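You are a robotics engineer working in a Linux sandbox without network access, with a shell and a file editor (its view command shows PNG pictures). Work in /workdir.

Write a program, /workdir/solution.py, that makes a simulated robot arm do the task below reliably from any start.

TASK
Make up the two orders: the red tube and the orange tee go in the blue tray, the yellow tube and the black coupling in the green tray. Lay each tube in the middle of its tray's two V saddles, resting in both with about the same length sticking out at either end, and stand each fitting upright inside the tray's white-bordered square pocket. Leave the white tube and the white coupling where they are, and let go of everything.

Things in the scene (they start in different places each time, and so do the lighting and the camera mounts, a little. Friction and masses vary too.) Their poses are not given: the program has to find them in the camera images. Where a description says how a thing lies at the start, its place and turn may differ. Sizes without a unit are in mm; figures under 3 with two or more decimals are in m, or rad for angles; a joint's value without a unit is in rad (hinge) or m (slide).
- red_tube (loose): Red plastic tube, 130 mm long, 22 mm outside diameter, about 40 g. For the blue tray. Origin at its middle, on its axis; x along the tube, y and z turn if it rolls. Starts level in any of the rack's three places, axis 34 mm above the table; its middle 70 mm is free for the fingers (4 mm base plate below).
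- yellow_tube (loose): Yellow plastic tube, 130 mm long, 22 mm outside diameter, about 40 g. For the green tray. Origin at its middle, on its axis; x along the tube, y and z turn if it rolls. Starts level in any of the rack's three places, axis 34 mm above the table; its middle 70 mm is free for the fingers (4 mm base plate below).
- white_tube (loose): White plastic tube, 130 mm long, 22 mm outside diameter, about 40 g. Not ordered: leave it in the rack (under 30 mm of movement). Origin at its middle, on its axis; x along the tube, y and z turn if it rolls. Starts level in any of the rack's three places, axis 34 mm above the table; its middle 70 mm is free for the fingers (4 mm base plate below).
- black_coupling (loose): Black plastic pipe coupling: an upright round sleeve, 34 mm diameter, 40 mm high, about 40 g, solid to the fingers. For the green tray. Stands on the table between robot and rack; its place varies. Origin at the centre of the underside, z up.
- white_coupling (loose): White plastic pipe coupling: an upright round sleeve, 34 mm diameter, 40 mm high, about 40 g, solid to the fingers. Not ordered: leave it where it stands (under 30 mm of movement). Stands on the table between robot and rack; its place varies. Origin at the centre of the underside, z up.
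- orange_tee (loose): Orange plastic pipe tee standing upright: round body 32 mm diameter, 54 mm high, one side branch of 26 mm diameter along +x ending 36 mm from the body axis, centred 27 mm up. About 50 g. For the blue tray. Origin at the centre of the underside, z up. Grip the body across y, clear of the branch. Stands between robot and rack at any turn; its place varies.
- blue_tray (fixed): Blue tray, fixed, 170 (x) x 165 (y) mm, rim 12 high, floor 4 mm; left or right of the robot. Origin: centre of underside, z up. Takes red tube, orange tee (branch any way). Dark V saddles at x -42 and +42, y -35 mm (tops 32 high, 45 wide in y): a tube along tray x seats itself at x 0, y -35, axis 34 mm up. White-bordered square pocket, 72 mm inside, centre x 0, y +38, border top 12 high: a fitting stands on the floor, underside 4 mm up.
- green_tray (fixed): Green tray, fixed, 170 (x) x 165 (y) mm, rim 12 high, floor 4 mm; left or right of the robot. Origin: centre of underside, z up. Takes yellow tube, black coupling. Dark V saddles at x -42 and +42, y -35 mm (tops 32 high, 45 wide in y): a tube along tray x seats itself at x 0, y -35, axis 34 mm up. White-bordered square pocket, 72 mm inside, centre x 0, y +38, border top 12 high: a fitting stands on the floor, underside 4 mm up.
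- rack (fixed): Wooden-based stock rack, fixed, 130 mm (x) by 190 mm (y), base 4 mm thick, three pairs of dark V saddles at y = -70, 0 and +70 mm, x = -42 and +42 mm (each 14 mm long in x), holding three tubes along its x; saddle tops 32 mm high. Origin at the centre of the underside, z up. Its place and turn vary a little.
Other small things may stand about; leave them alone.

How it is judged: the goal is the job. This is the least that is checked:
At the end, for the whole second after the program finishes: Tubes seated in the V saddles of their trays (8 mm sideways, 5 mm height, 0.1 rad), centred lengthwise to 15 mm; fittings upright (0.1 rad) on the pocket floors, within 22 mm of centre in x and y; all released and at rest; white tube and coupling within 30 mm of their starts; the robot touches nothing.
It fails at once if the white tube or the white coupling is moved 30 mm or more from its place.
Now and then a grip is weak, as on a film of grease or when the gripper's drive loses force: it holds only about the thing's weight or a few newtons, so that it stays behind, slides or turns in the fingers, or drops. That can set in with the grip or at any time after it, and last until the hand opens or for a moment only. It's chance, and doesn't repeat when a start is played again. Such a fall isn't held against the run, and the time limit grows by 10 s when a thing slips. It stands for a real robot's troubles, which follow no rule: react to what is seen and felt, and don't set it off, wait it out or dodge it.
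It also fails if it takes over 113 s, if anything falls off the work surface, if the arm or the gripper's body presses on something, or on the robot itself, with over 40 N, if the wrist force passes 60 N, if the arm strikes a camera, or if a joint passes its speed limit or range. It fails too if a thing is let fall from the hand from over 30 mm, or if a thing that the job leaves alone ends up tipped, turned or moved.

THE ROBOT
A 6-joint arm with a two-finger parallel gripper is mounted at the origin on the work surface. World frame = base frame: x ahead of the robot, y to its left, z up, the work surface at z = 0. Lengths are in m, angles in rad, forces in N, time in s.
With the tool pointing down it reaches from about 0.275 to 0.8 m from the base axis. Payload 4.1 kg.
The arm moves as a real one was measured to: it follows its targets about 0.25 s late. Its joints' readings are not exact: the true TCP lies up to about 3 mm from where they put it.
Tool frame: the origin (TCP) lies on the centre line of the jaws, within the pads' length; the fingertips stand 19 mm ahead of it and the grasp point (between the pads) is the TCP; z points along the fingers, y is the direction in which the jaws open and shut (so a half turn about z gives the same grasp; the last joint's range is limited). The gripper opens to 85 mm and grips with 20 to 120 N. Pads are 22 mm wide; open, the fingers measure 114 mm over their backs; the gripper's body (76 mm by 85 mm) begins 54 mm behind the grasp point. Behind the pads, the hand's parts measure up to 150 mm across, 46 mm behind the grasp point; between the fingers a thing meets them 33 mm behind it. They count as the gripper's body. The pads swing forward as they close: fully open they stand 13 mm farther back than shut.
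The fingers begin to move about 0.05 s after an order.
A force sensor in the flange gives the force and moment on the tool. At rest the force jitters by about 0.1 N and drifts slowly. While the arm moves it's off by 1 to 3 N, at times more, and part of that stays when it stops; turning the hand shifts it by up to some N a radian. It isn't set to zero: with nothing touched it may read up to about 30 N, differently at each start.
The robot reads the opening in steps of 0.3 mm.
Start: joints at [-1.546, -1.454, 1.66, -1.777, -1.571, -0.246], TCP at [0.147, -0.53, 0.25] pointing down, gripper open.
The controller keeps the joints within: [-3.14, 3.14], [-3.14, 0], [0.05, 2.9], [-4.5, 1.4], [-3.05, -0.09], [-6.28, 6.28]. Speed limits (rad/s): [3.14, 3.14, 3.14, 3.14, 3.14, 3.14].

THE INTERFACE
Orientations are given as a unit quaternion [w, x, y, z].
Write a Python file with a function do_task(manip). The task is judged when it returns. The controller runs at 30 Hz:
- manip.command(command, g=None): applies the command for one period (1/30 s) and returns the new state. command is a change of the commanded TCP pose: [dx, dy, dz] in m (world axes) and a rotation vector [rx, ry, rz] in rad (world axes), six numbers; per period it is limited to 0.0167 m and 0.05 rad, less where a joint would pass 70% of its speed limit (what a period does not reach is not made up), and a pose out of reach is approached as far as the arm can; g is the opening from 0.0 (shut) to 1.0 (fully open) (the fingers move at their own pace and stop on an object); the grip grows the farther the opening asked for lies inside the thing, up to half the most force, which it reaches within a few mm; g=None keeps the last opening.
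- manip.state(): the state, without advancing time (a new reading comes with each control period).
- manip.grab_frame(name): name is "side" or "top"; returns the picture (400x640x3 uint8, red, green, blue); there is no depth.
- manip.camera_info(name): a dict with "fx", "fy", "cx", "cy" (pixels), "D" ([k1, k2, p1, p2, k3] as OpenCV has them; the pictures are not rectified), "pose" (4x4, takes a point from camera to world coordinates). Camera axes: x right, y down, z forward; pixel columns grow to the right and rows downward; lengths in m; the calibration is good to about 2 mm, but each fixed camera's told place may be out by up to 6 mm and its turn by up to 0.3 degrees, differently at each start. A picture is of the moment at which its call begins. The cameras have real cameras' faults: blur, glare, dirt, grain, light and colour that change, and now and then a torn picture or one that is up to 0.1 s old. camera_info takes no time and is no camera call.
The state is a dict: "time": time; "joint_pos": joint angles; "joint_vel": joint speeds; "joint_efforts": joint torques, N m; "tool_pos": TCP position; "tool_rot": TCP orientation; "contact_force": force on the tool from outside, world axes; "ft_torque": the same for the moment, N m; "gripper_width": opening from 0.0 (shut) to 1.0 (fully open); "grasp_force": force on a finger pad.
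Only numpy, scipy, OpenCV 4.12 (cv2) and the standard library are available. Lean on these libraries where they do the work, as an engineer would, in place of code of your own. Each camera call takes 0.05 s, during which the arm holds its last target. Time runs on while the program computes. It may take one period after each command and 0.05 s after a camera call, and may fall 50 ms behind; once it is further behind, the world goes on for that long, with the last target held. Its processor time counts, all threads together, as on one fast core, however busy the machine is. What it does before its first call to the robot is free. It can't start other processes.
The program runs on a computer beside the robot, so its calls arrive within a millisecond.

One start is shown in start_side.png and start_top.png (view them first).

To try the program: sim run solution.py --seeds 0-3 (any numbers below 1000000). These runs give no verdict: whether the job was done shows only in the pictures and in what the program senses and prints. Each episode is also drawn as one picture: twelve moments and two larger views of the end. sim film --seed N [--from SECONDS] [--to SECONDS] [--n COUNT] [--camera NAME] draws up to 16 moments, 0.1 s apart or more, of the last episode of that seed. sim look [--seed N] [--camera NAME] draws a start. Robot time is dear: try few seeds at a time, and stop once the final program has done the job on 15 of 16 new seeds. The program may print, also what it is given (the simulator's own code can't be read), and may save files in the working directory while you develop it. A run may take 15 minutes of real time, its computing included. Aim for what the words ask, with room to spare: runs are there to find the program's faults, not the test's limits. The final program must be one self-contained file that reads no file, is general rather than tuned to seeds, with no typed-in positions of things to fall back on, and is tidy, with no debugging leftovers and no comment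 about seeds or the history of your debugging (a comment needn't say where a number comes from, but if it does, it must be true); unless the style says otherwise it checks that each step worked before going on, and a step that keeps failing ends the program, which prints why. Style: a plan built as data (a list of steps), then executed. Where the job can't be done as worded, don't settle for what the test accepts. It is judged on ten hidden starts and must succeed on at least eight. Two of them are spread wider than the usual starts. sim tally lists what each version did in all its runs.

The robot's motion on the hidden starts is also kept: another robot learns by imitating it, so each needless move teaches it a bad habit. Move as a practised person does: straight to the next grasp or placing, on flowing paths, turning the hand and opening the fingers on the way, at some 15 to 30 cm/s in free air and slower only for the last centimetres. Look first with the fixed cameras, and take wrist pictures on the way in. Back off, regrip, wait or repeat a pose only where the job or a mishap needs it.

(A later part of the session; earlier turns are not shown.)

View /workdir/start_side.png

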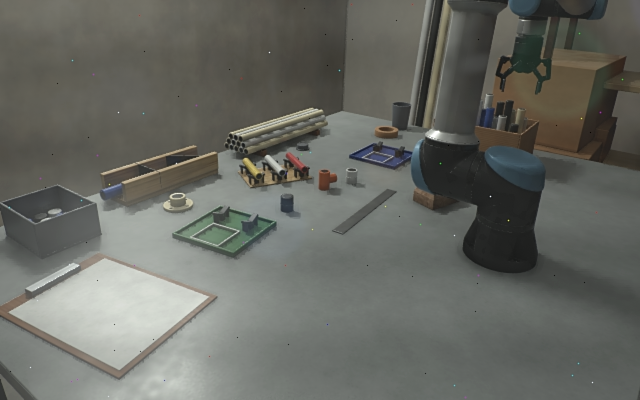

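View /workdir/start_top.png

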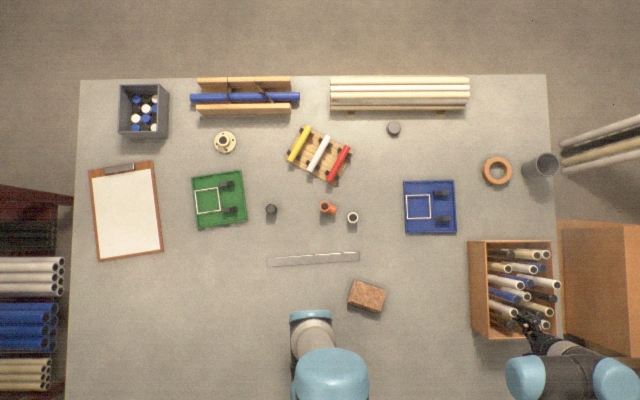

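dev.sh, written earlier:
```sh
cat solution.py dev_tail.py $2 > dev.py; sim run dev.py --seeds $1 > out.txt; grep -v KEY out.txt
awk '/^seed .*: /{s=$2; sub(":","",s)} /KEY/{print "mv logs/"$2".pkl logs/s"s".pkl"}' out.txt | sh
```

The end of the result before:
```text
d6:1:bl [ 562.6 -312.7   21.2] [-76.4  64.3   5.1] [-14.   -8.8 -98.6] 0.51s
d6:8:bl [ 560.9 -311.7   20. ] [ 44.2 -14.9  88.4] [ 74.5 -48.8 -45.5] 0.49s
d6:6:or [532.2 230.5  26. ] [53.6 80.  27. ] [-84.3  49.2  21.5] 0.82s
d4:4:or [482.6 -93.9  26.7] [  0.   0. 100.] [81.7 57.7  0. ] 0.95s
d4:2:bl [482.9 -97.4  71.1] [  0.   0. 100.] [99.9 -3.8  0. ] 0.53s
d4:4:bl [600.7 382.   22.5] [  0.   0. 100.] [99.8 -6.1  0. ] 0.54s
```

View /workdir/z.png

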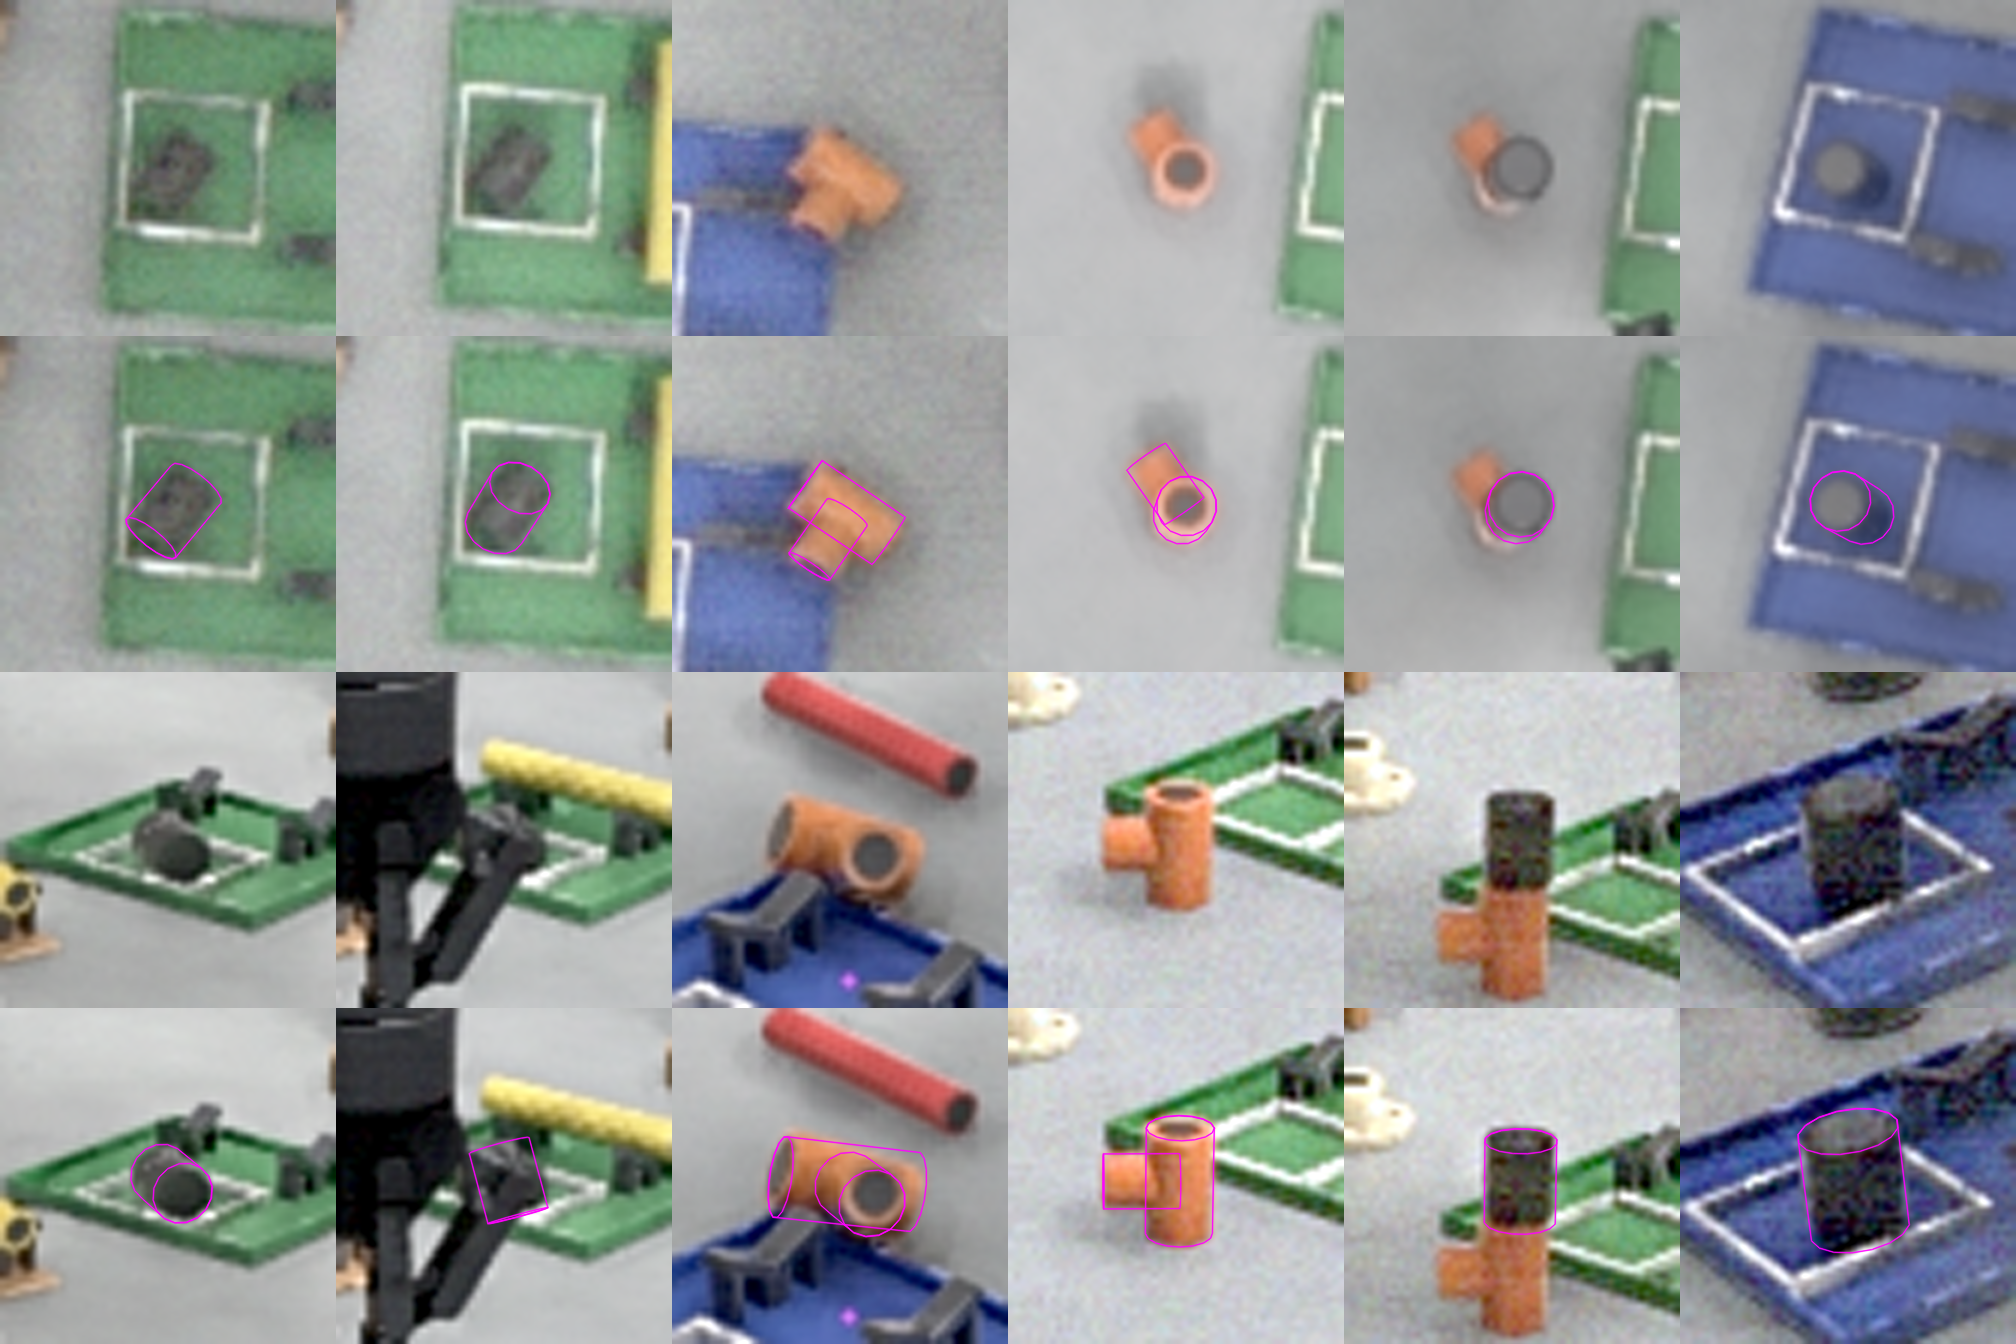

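```bash
cd /workdir; python3 - <<'E'
from ed import *
rep('''        self.strayed = set() ''','''        self.carried_along = X              # the way the last thing was carried
        self.strayed = set() ''')
rep('''        held = step.rot''','''        self.carried_along = turn(heading(step.pos - start)).apply(X)
        held = step.rot''')
rep('''        self.doubtful.discard(name)
        self.strayed''','''        if thing.kind != "tube" and thing.axis @ (self.carried_along + Z) < 0:
            # Its two ends look alike, but a dropped fitting topples the way it was going.
            self.scene[name] = replace(thing, rot=thing.rot * Rotation.from_rotvec(np.pi * X))
        self.doubtful.discard(name)
        self.strayed''')
rep('''        if thing.axis[2] < -0.7:
            thing = replace(thing, rot=thing.rot * Rotation.from_rotvec(np.pi * X))
''','')
rep("elif abs(thing.axis[2]) > 0.7:","elif thing.axis[2] > 0.7:")
rep("thing.axis * np.sign(thing.axis[2]), Z","thing.axis, Z")
E
sed -i "s/    print('   confirm'/    if r is None or SCENES[-1][0][0]=='i': print('   confirm'/; s/;return r\$/\n    return r/" dev_tail.py
sed -i "s/^DROPS=.*/DROPS={'orange_tee':0.7,'black_coupling':0.8};T0={}/; s/DROPS\[n\]+.18/DROPS[n]+.3/" hook1.py; sh dev.sh 6-7 hook1.py;  cp logs/s6.pkl logs/e6.pkl; cp logs/s7.pkl logs/e7.pkl
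```

```text
seed 6: ran (42.52 s, 3.08 s of it while the program computed)
  peaks (forces smoothed over 0.04 s; joint_speed as a share of its limit): {'wrist_N': 18.6, 'joint_speed': 0.43}
  printed:
    4.2 pick black_coupling dF [-5.2  2.4 11.8] grip 59 w 32.5 bias [0. 0. 0.]
    5.5 place black_coupling dF [ 1.3 -0.4  2.1] grip 0 w 22.9 dz 55.7 gmin 59
    place black_coupling: it slipped out of the fingers
       relocate black_coupling [ 508.1 -312.8   20.6] axis [ 42.6  89.4 -14. ] off [-62.3   9.1  -3.4]
       relocate black_coupling [ 507.  -310.8   21. ] axis [-41.  -89.9  15.4] off [-63.6  11.1  -3. ]
    8.9 recover black_coupling dF [-2.   0.1  0. ] grip 0 w 22.0 bias [0. 0. 0.]
    12.4 pick yellow_tube dF [-1.5 -0.7  4.8] grip 15 w 21.3 bias [0. 0. 0.]
    14.9 place yellow_tube dF [-2.4  1.1  9.5] grip 25 w 21.0 dz -0.0 gmin 58
    18.6 pick black_coupling dF [ 5.6 -4.4  8.4] grip 29 w 31.5 bias [0. 0. 0.]
    21.8 place black_coupling dF [-0.4  3.6  6.8] grip 42 w 30.6 dz 0.1 gmin 41
    25.1 pick red_tube dF [-2.9 -2.7  7.1] grip 15 w 21.3 bias [0. 0. 0.]
    28.4 place red_tube dF [-10.2  -3.4  21.4] grip 26 w 21.0 dz 0.7 gmin 58
    30.8 pick orange_tee dF [ 0.6 -0.1  2.5] grip 59 w 30.6 bias [0. 0. 0.]
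    32.0 place orange_tee dF [1.3 2.9 4.1] grip 0 w 34.7 dz 61.1 gmin 59
    place orange_tee: it slipped out of the fingers
       relocate orange_tee [509.7 218.9  26.6] axis [  0.   0. 100.] off [  35.8 -142.8   -4.4]
    33.4 recover orange_tee dF [-0.6 -1.7  0.7] grip 0 w 20.1 bias [0. 0. 0.]
    37.4 pick orange_tee dF [-0.9 -1.1  1.4] grip 59 w 30.6 bias [0. 0. 0.]
    39.8 place orange_tee dF [-10.   -5.9  21.1] grip 17 w 31.5 dz -0.7 gmin 15
       confirm red_tube [0.0, 1.0] [ 0.8 -0.8  0. ] yaw -0.00
       confirm yellow_tube [1.0, 1.0] [ 0.7 -0.4  0. ] yaw -0.01
       confirm orange_tee [0.0, 1.0] [-0.6  0.5  0. ] yaw -0.01
       confirm black_coupling [1.0, 1.0] [-0.5  2.   0. ] yaw 0.00
    40.7 inspect orders dF [0.7 1.5 0.5] grip 0 w 51.9 bias [0. 0. 0.]
    Both orders are made up.
seed 7: ran (41.49 s, 3.12 s of it while the program computed)
  peaks (forces smoothed over 0.04 s; joint_speed as a share of its limit): {'wrist_N': 19.87, 'joint_speed': 0.43}
  printed:
    4.7 pick orange_tee dF [-3.   0.6  8.4] grip 59 w 30.6 bias [0. 0. 0.]
    5.9 place orange_tee dF [-3.2 -2.6  1.6] grip 0 w 25.2 dz 58.9 gmin 59
    place orange_tee: it slipped out of the fingers
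       relocate orange_tee [ 461.2 -107.5   25.7] axis [  0.   0. 100.] off [ 14.4 187.2  -5.3]
    7.0 recover orange_tee dF [ 0.9 -2.2  1.4] grip 0 w 20.1 bias [0. 0. 0.]
    11.0 pick orange_tee dF [-3.   2.6 16.7] grip 46 w 29.9 bias [0. 0. 0.]
    13.9 place orange_tee dF [-4.4  5.  18.8] grip 40 w 29.9 dz -1.3 gmin 39
    16.9 pick red_tube dF [-0.7  3.1  4.2] grip 27 w 21.0 bias [-0.8 -2.8  0. ]
    19.7 place red_tube dF [-7.9  9.4 22.4] grip 26 w 21.0 dz 0.4 gmin 58
    23.1 pick yellow_tube dF [-1.8 -0.5  6.4] grip 14 w 21.3 bias [-0.8 -2.8  0. ]
    26.0 place yellow_tube dF [-7.5  2.2 16.1] grip 26 w 21.0 dz 0.6 gmin 58
    28.3 pick black_coupling dF [-2.7  1.7  6.1] grip 60 w 32.5 bias [-0.8 -2.8  0. ]
    29.6 place black_coupling dF [-1.7 -0.4  2.5] grip 0 w 22.9 dz 65.7 gmin 59
    place black_coupling: it slipped out of the fingers
       relocate black_coupling [519.  142.   16.3] axis [  0.   0. 100.] off [  55.6 -140.    -7.7]
    30.8 recover black_coupling dF [-1.6  1.8  2.6] grip 0 w 22.0 bias [-0.8 -2.8  0. ]
    34.6 pick black_coupling dF [-6.7  0.4 13.2] grip 60 w 32.2 bias [-0.8 -2.8  0. ]
    37.3 place black_coupling dF [-3.4 -2.2  9.6] grip 23 w 33.1 dz -3.5 gmin 22
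    place black_coupling: it was not felt to touch down
       relocate black_coupling [443.4 272.6  23.3] axis [  0.   0. 100.] off [-1.3 -0.2 -0.7]
    38.8 recover black_coupling dF [-2.5 -0.8 -1.7] grip 0 w 54.1 bias [-0.8 -2.8  0. ]
       confirm red_tube [1.0, 1.0] [1.3 0.3 0. ] yaw 0.00
       confirm yellow_tube [1.0, 1.0] [0.6 0.  0. ] yaw 0.00
       confirm orange_tee [1.0, 1.0] [0.4 0.9 0. ] yaw -0.07
       confirm black_coupling [1.0, 1.0] [ 0.1 -0.   0. ] yaw 0.00
    Both orders are made up.
seed 6 drawn, picture: /workdir/pics/film_84_6.png
seed 7 drawn, picture: /workdir/pics/film_84_7.png
2 run
```

```bash
cd /workdir; python3 rl.py e6:1:bl e6:4:bl e7:1:or e7:2:bl e7:3:or; sim film --seed 6 --from 17 --to 23 --n 9 --camera side; python3 pl.py 7 10.6 11.4 2; python3 pl.py 6 18.3 19 2
```

View /workdir/z.png

View /workdir/pics/film_84_6.png

```text
e6:1:bl [ 508.1 -312.8   20.6] [ 42.6  89.4 -14. ] [ -6.7 -12.3 -99. ] 0.51s
e6:4:bl [ 569.2 -324.1   24.2] [  0.   0. 100.] [100.  -0.   0.] 0.35s
e7:1:or [ 461.2 -107.5   25.7] [  0.   0. 100.] [-59.4 -80.4   0. ] 0.80s
e7:2:bl [519.  142.   16.3] [  0.   0. 100.] [99.1 13.1  0. ] 0.38s
e7:3:or [ 427.9 -289.9   31.5] [  0.   0. 100.] [-99.8  -7.    0. ] 0.77s
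picture: /workdir/pics/part_2_6.png
10.63 pick oran [ 461.2 -107.5   61.8] v24 c11 [0.0 0.0 0.0] g60.0 w59.9 f0.0
10.70 pick oran [ 461.2 -107.5   60.7] v14 c3 [ 0.2  0.3 -0.5] g60.0 w59.9 f0.0
10.77 pick oran [ 461.2 -107.5   60.1] v6 c0 [ 0.4 -0.1 -0.3] g20.0 w58.6 f0.0
10.83 pick oran [ 461.2 -107.5   59.9] v3 c0 [ 0.4  0.4 -0.0] g20.0 w49.4 f0.0
10.90 pick oran [ 461.2 -107.5   59.8] v1 c0 [ 0.5  0.5 -0.1] g20.0 w39.5 f0.0
10.97 pick oran [ 461.3 -107.5   59.8] v3 c0 [-2.7  2.7 16.7] g20.0 w29.9 f46.3
11.03 place ora [ 461.4 -107.6   60.0] v1 c19 [-1.6  1.6  7.4] g20.0 w29.3 f58.6
11.10 place ora [ 461.3 -107.6   60.1] v2 c75 [-0.0  1.0  2.2] g20.0 w29.3 f59.0
11.17 place ora [ 461.2 -107.5   60.6] v11 c137 [ 0.3  0.4 -1.3] g20.0 w29.0 f59.2
11.23 place ora [ 461.1 -107.4   62.5] v37 c213 [-0.2  0.5 -1.9] g20.0 w29.0 f59.2
11.30 place ora [ 461.1 -107.4   66.9] v77 c251 [-0.1  0.3 -2.1] g20.0 w29.0 f59.2
11.37 place ora [ 461.2 -107.5   74.4] v124 c216 [-0.1  1.0 -3.1] g20.0 w29.0 f59.2
18.35 pick blac [ 501.6 -322.6   39.4] v10 c0 [0.0 0.0 0.0] g22.0 w62.1 f0.0
18.42 pick blac [ 501.6 -322.6   39.0] v4 c0 [ 0.4  0.5 -0.3] g22.0 w56.1 f0.0
18.48 pick blac [ 501.6 -322.6   38.9] v2 c0 [ 0.3  0.3 -0.6] g22.0 w46.5 f0.0
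18.55 pick blac [ 501.6 -322.6   38.8] v2 c0 [ 4.6 -0.6  1.6] g22.0 w36.3 f2.5
18.62 pick blac [ 502.3 -323.1   39.5] v11 c0 [ 4.4 -1.4  8.3] g22.0 w29.9 f58.8
18.68 place bla [ 502.3 -323.1   39.6] v0 c13 [ 4.6 -1.8  7.8] g22.0 w29.6 f58.8
18.75 place bla [ 502.3 -323.0   39.7] v1 c75 [ 5.4 -1.8  5.3] g22.0 w29.6 f58.8
18.82 place bla [ 502.2 -322.9   40.0] v8 c150 [ 5.2 -0.5 -0.3] g22.0 w29.6 f59.1
18.88 place bla [ 501.6 -322.5   41.5] v32 c199 [-0.4  0.6 -2.3] g22.0 w29.6 f59.1
18.95 place bla [ 501.5 -322.4   45.8] v76 c168 [-0.2  1.0 -2.0] g22.0 w29.6 f59.1
```

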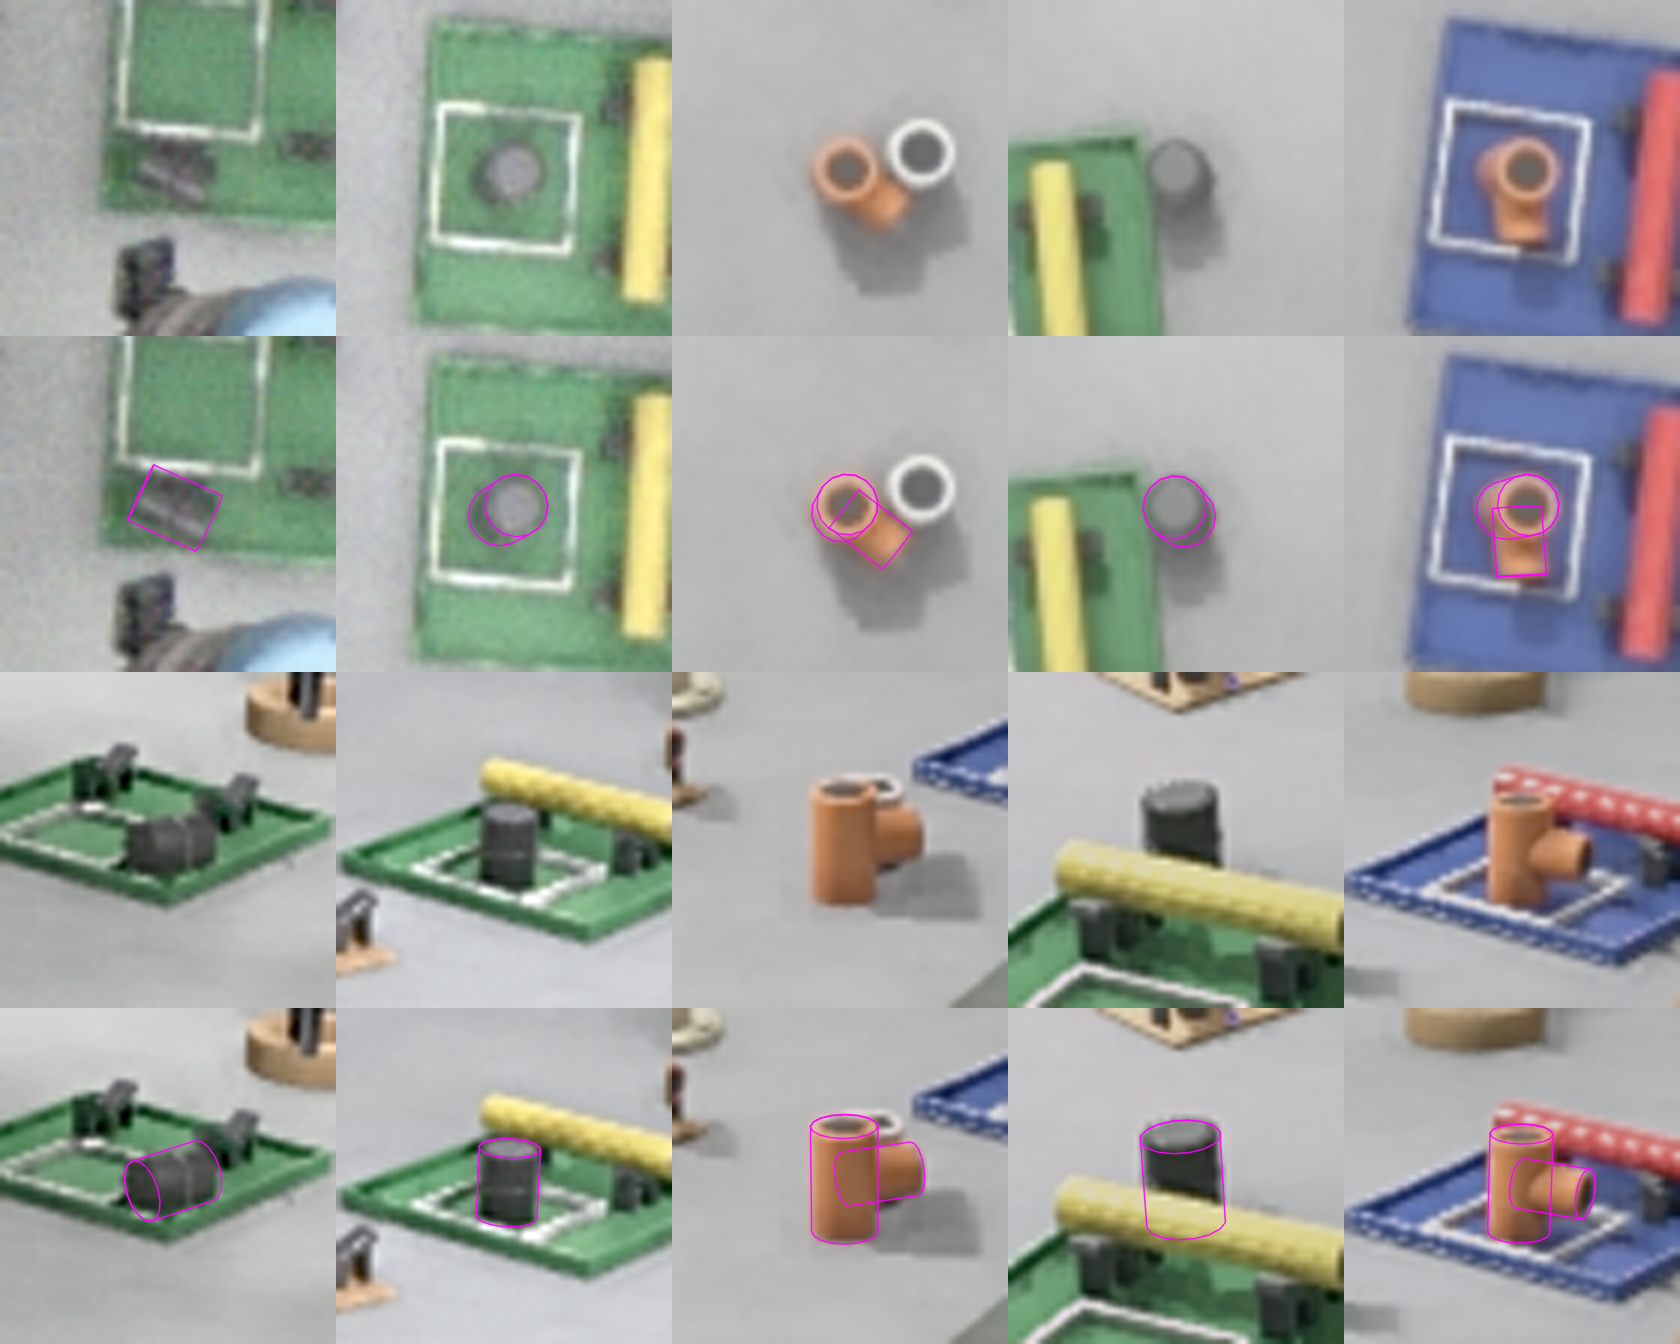

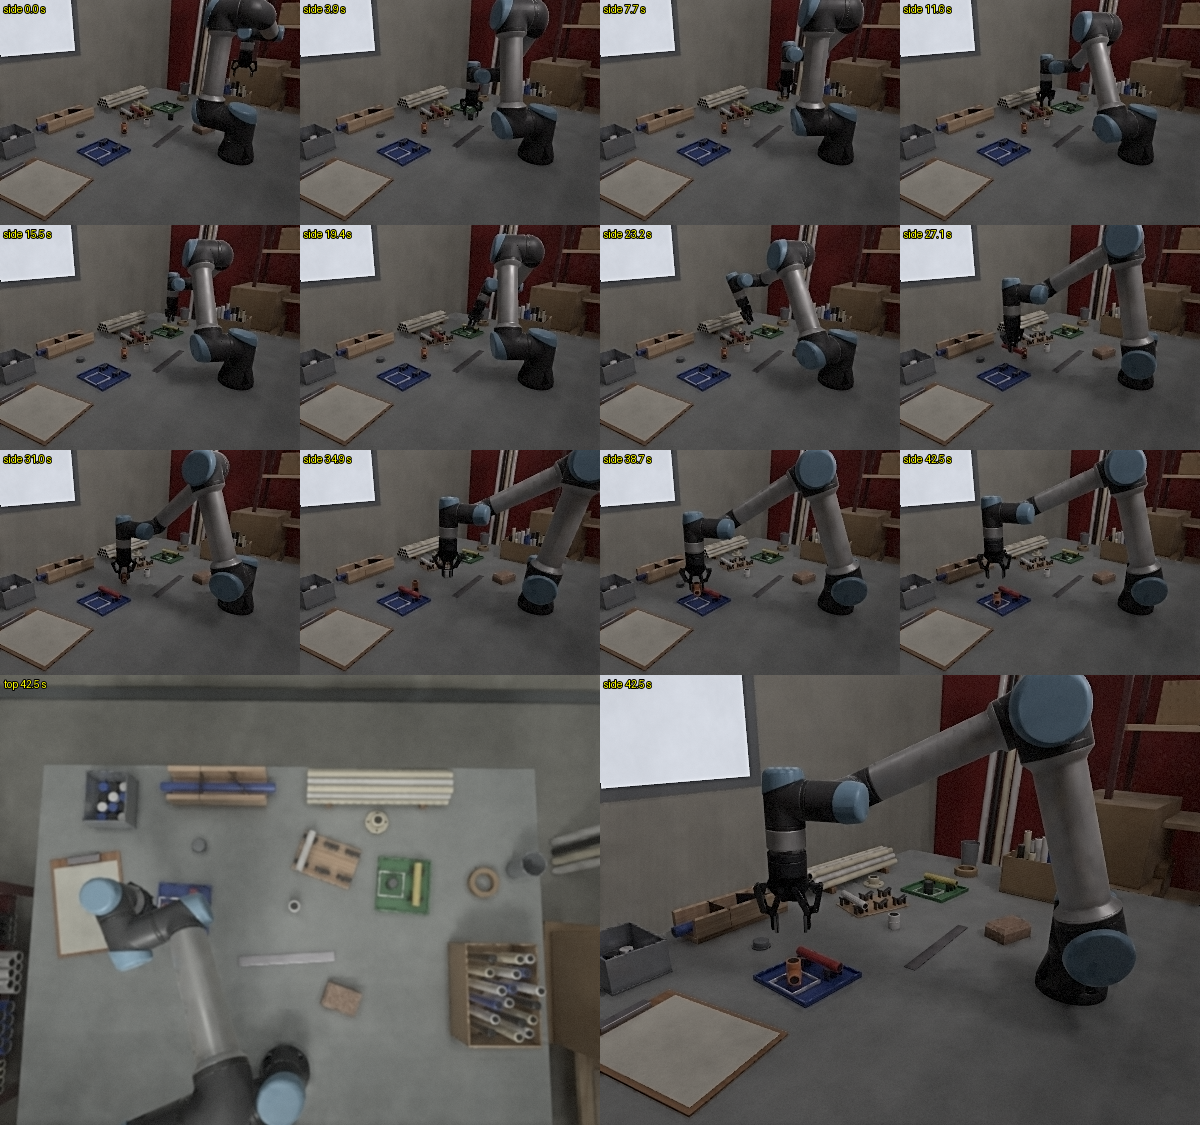

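```bash
cd /workdir; python3 - <<'E'
from ed import *
rep('''    require(max(Patch(view, [thing], scene).explained(thing) for view in views), 0.3, lost.name)
    return thing''','''    require(max(Patch(view, [thing], scene).explained(thing) for view in views), 0.3, lost.name)
    lowest = min(thing.to_world(corners)[:, 2].min() for _, corners, _ in MODELS[thing.kind][0])
    return raised(thing, views[0].camera, max(0.0, -lowest))''')
rep('''    def centre(self, width):
        """Ease the jaws up to a thing that cannot slide, moving over if one finger meets it first."""''','''    def centre(self, width, learn):
        """Ease the jaws up to a thing that cannot slide, moving over if one finger meets it first.

        With learn, the offset is put down to calibration and allowed for from then on.
        """''')
rep('''                target, self.jaws = self.pos, self.opening
                self.bias, self.pos = self.bias + shift, self.pos - shift
                for _ in range(6):
                    self.tick(target)
                self.forces = self.forces[:1]
''','''                self.jaws = self.opening
                self.tick(self.pos + shift)
                self.wait(0.17)
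                self.forces = self.forces[:1]
                if learn:
                    self.bias, self.pos = self.bias + shift, self.pos - shift
''')
rep("self.arm.centre(step.width)","self.arm.centre(step.width, learn=step.name not in self.strayed)")
between("    def place(self","    def inspect(self",'''    def carry(self, step, headroom):
        """Take the held thing to its place, feeling all the way; tells how the move ended."""
        arm, start = self.arm, self.arm.tcp
        held = step.rot.apply(step.result.to_world(SAMPLES[step.result.kind][::5]) - step.pos, inverse=True)
        # The last stretch is upright and slow, since a thing that has slid in the fingers lands early.
        for _ in arm.sweep(step.pos - 0.004 * Z, step.rot, np.vstack([hand_corners(step.width), held]),
                           self.obstacles(step.name) + headroom * Z, 0.045, [(0.034, 0.06), (0.0075, 0.012)]):
            off = arm.tcp - step.pos
            aside = np.linalg.norm(off[:2]) if arm.pos[2] < arm.tcp[2] else np.inf
            if arm.empty(step.width):
                return "lost"
            if aside < 0.035 and arm.state["grasp_force"] > 35:
                arm.jaws = max(arm.jaws, arm.opening + 0.0008)      # a light grip yields when the thing touches
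            if aside < 0.012 and arm.jolt[2] > np.interp(off[2], (0.005, 0.025), (3, 9)):
                return "touched"
            if np.linalg.norm(arm.tcp - start) > 0.03 and np.linalg.norm(arm.jolt) > BUMP:
                return "bumped"
        return "arrived"

    def place(self, step):
        """Carry the held thing over, lower it until it touches, and let go."""
        arm = self.arm
        self.carried_along = turn(heading(step.pos - arm.tcp)).apply(X)
        for headroom in (0.0, 0.03, 0.06):
            outcome = self.carry(step, headroom)
            if outcome != "bumped":
                break
            print(f"the {step.name} bumped into something")
            arm.halt()
        off = arm.tcp - step.pos
        self.scene[step.name] = replace(step.result, pos=step.result.pos + off * (1, 1, 0))
        if outcome == "lost":
            raise StepFailed("it slipped out of the fingers")
        arm.jaws = step.opening
        arm.halt()
        arm.release(step.opening)
        if outcome != "touched":
            raise StepFailed("it was not felt to touch down")
        if off[2] > 0.006:
            raise StepFailed(f"it touched down {off[2] * 1000:.0f} mm early")

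''')
rep("np.linalg.norm(self.jolt) > 12","np.linalg.norm(self.jolt) > BUMP")
rep("LEAD = 0.11 ","BUMP = 15.0                                 # a change in force that means a collision\nLEAD = 0.11 ")
rep("def best_order(names, scene, clutter, start):","def best_order(names, strayed, scene, clutter, start):")
rep('"""The order with the least travel in which no thing is picked while another crowds it."""','"""The order with the least travel that takes strayed things first, and none while another crowds it."""')
rep("                + sum(order.index(other) > order.index(name) for other, name in crowding))","""                + sum(order.index(name) for name in order if name in strayed)
                + 5 * sum(order.index(other) > order.index(name) for other, name in crowding))""")
rep("def make_plan(names, scene","def make_plan(names, strayed, scene");rep("in best_order(names, scene","in best_order(names, strayed, scene")
rep("make_plan(self.outstanding(), self.scene","make_plan(self.outstanding(), self.strayed, self.scene")
rep("if scene[name].kind != scene[other].kind and np.linalg","if np.linalg")
E
cat > st.py <<'E'
import pickle,glob,numpy as np
mx=[];mz=[]
for f in glob.glob('logs/s*.pkl'):
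    log=pickle.load(open(f,'rb'))[0];F=np.array([s['contact_force'] for s in log]);z=np.array([s['tool_pos'][2] for s in log])
    J=np.array([F[i]-np.median(F[i-11:i-2],0) for i in range(12,len(F))]);free=np.array([z[i-11:i+1].min()>.048 for i in range(12,len(F))])
    print(f,np.linalg.norm(J[free],axis=1).max().round(1),J[free,2].max().round(1),np.percentile(J[free,2],99).round(1))
E
python3 st.py
cat > fz.py <<'E'
from tp import *
import collections
R=V.Rotation;rng=np.random.default_rng(0);C=collections.Counter()
for s in range(8):
    j=V.Job(M(pickle.load(open(f'data/s{s}.pkl','rb'))))
    for n,tr in V.ORDERS.items():
        t=j.scene[n];pts=j.obstacles(n);H=np.zeros(V.GRID.shape[:2],np.float32);np.maximum.at(H,V.cells(pts),pts[:,2]);H=cv2.morphologyEx(H,cv2.MORPH_CLOSE,np.ones((3,3)))
        for k in range(16):
            p=t.pos+(j.scene[tr].pos-t.pos)*rng.uniform(.3,1.1)+rng.normal(0,.02,3)
            r=V.turn(rng.uniform(0,6.3))*(R.identity() if t.kind=='tube' else R.from_rotvec(np.pi/2*V.X))
            c=V.Thing(n,p*(1,1,0),r);w=c.to_world(V.SAMPLES[t.kind]);c.pos[2]=(H[V.cells(w)]-w[:,2]).max()
            if c.pos[2]>.03:continue
            try:pl=V.make_plan([n],set(),{**j.scene,n:c},j.clutter,j.arm.pos,0);C[t.kind,pl[0].action]+=1
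            except V.StepFailed:C[t.kind,'none']+=1
print(sorted(C.items()))
import rl
vs,sc=rl.load('logs/d6.pkl')(6);sc['orange_tee']=V.relocate(vs,sc['orange_tee'],sc.values())
for st in V.make_plan(['orange_tee'],set(),sc,np.zeros((0,3)),np.array([.4,0,.14]),0)[:2]:print(st.action,st.pos,st.rot.apply(V.Z),st.opening)
E
python3 fz.py
```

```text
logs/s6.pkl 3.7 3.4 2.5
logs/s7.pkl 20.4 19.2 3.5
logs/s3.pkl 3.5 2.9 2.2
logs/s1.pkl 4.0 3.5 2.2
logs/s29.pkl 4.5 3.1 2.6
logs/s4.pkl 4.8 3.8 3.0
logs/s2.pkl 4.0 3.1 2.2
logs/s28.pkl 3.7 2.7 2.2
[(('coupling', 'drag'), 16), (('coupling', 'none'), 9), (('coupling', 'pick'), 57), (('tee', 'none'), 16), (('tee', 'pick'), 56), (('tube', 'drag'), 11), (('tube', 'none'), 1), (('tube', 'pick'), 104)]
pick [0.5 0.2 0. ] [-0.3 -0.4 -0.9] 0.08
place [0.5 0.4 0. ] [ 0.3  0.6 -0.7] 0.072
```

```bash
cd /workdir; python3 - <<'E'
from ed import *
rep('''> 35:
                arm.jaws = max(arm.jaws, arm.opening + 0.0008)      #''','''> 50:
                arm.jaws = arm.opening + 0.0008     #''')
E
cat > hook2.py <<'E'
T0={}
def HOOK(p,g):
    a,n=p.tag.split(' ')
    if a=='place' and n!='black_coupling':
        tr=p.job.scene[ORDERS[n]];s=p.m.state();d=np.abs(tr.to_local(s['tool_pos'])[:2]).max()-.083
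        if d<(.06 if 'tube' in n else .04):T0.setdefault(n,s['time'])
        if n in T0 and s['time']-T0[n]<.3: return (DIAMETER[n.split('_')[1]]+.004)/.085
    return g
E
sh dev.sh 9-9 hook2.py;  cp logs/s9.pkl logs/e9.pkl; python3 fr.py logs/e9.pkl 1 2 3 4 5 -1
```

View /workdir/z.png

```text
seed 9: ran (57.94 s, 5.51 s of it while the program computed)
  peaks (forces smoothed over 0.04 s; joint_speed as a share of its limit): {'wrist_N': 14.49, 'joint_speed': 0.36}
  printed:
    4.7 pick black_coupling dF [-5.7  1.   9.8] grip 60 w 32.5 bias [0. 0. 0.]
    8.4 place black_coupling dF [-7.8 -5.3 16.7] grip 27 w 33.1 dz -0.3 gmin 34
    11.4 pick orange_tee dF [-2.3 -0.3  5.7] grip 59 w 30.6 bias [0. 0. 0.]
    13.2 place orange_tee dF [-0.2  1.5  3.3] grip 0 w 36.0 dz 67.0 gmin 59
    place orange_tee: it slipped out of the fingers
       relocate orange_tee [ 628.4 -143.7   17.2] axis [16.  98.7 -0.1] off [ 20.8  92.4 -13.8]
       relocate orange_tee [ 628.2 -143.6   17.4] axis [16.1 98.7 -0.1] off [ 20.6  92.5 -13.6]
    14.7 recover orange_tee dF [ 0.7 -1.5  0.6] grip 0 w 20.1 bias [0. 0. 0.]
    20.4 pick orange_tee dF [ -9.8 -12.   24.8] grip 51 w 50.6 bias [0. 0. 0.]
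    24.1 place orange_tee dF [-0.2 -0.4  1.2] grip 0 w 66.2 dz -3.6 gmin 37
    place orange_tee: it was not felt to touch down
       relocate orange_tee [ 629.2 -236.5   30.5] axis [  0.   0. 100.] off [10.5  0.2 -0.5]
    26.4 recover orange_tee dF [-0.7 -3.5 -2.5] grip 0 w 72.0 bias [0. 0. 0.]
    30.9 pick red_tube dF [-3.4 -4.4  8.2] grip 27 w 21.0 bias [-0.3 -4.3  0. ]
    32.3 place red_tube dF [ 1.4 -0.6  1.8] grip 0 w 25.8 dz 60.0 gmin 58
    place red_tube: it slipped out of the fingers
       relocate red_tube [ 644.5 -131.    10.9] axis [99.8  5.8 -0. ] off [ 38.2 176.  -23.1]
       relocate red_tube [ 644.4 -130.9   10.9] axis [99.8  5.8 -0.1] off [ 38.2 176.1 -23.1]
    33.5 recover red_tube dF [-1.4 -2.   0.6] grip 0 w 9.9 bias [-0.3 -4.3  0. ]
    38.0 pick red_tube dF [-1.2  0.6  5. ] grip 12 w 21.3 bias [-0.3 -4.3  0. ]
    40.4 place red_tube dF [-4.5  2.2 11.7] grip 35 w 20.4 dz -0.1 gmin 41
    43.4 pick yellow_tube dF [ -3.6 -11.1   7.4] grip 13 w 21.3 bias [-0.3 -4.3  0. ]
    45.3 place yellow_tube dF [-2.8  0.7  0.4] grip 0 w 15.3 dz 53.8 gmin 58
    place yellow_tube: it slipped out of the fingers
       relocate yellow_tube [559.2 140.   16.1] axis [99.  12.8 -5.9] off [  17.1 -201.8  -17.9]
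       relocate yellow_tube [559.3 140.5  11.6] axis [99.2 12.8  0.7] off [  17.3 -201.3  -22.4]
       relocate yellow_tube [559.3 140.5  11.6] axis [99.2 12.8  0.6] off [  17.3 -201.3  -22.4]
    48.4 recover yellow_tube dF [-2.4 -0.7 -0.2] grip 0 w 9.9 bias [-0.3 -4.3  0. ]
    52.7 pick yellow_tube dF [-2.5  0.3  6.4] grip 58 w 19.4 bias [-0.3 -4.3  0. ]
    55.2 place yellow_tube dF [-6.5 -0.8 13.5] grip 35 w 20.4 dz 1.6 gmin 58
       confirm red_tube [1.0, 1.0] [1.  0.6 0. ] yaw 0.00
       confirm yellow_tube [0.0, 1.0] [ 0.3 -0.3  0. ] yaw 0.00
       confirm orange_tee [1.0, 1.0] [ 0.  -0.1  0. ] yaw -0.01
       confirm black_coupling [0.0, 1.0] [ 3.9 -1.9  0. ] yaw 0.00
    56.1 inspect orders dF [-0.2  0.8  3.2] grip 0 w 42.0 bias [-0.3 -4.3  0. ]
    Both orders are made up.
seed 9 drawn, picture: /workdir/pics/film_85_9.png
1 run
```

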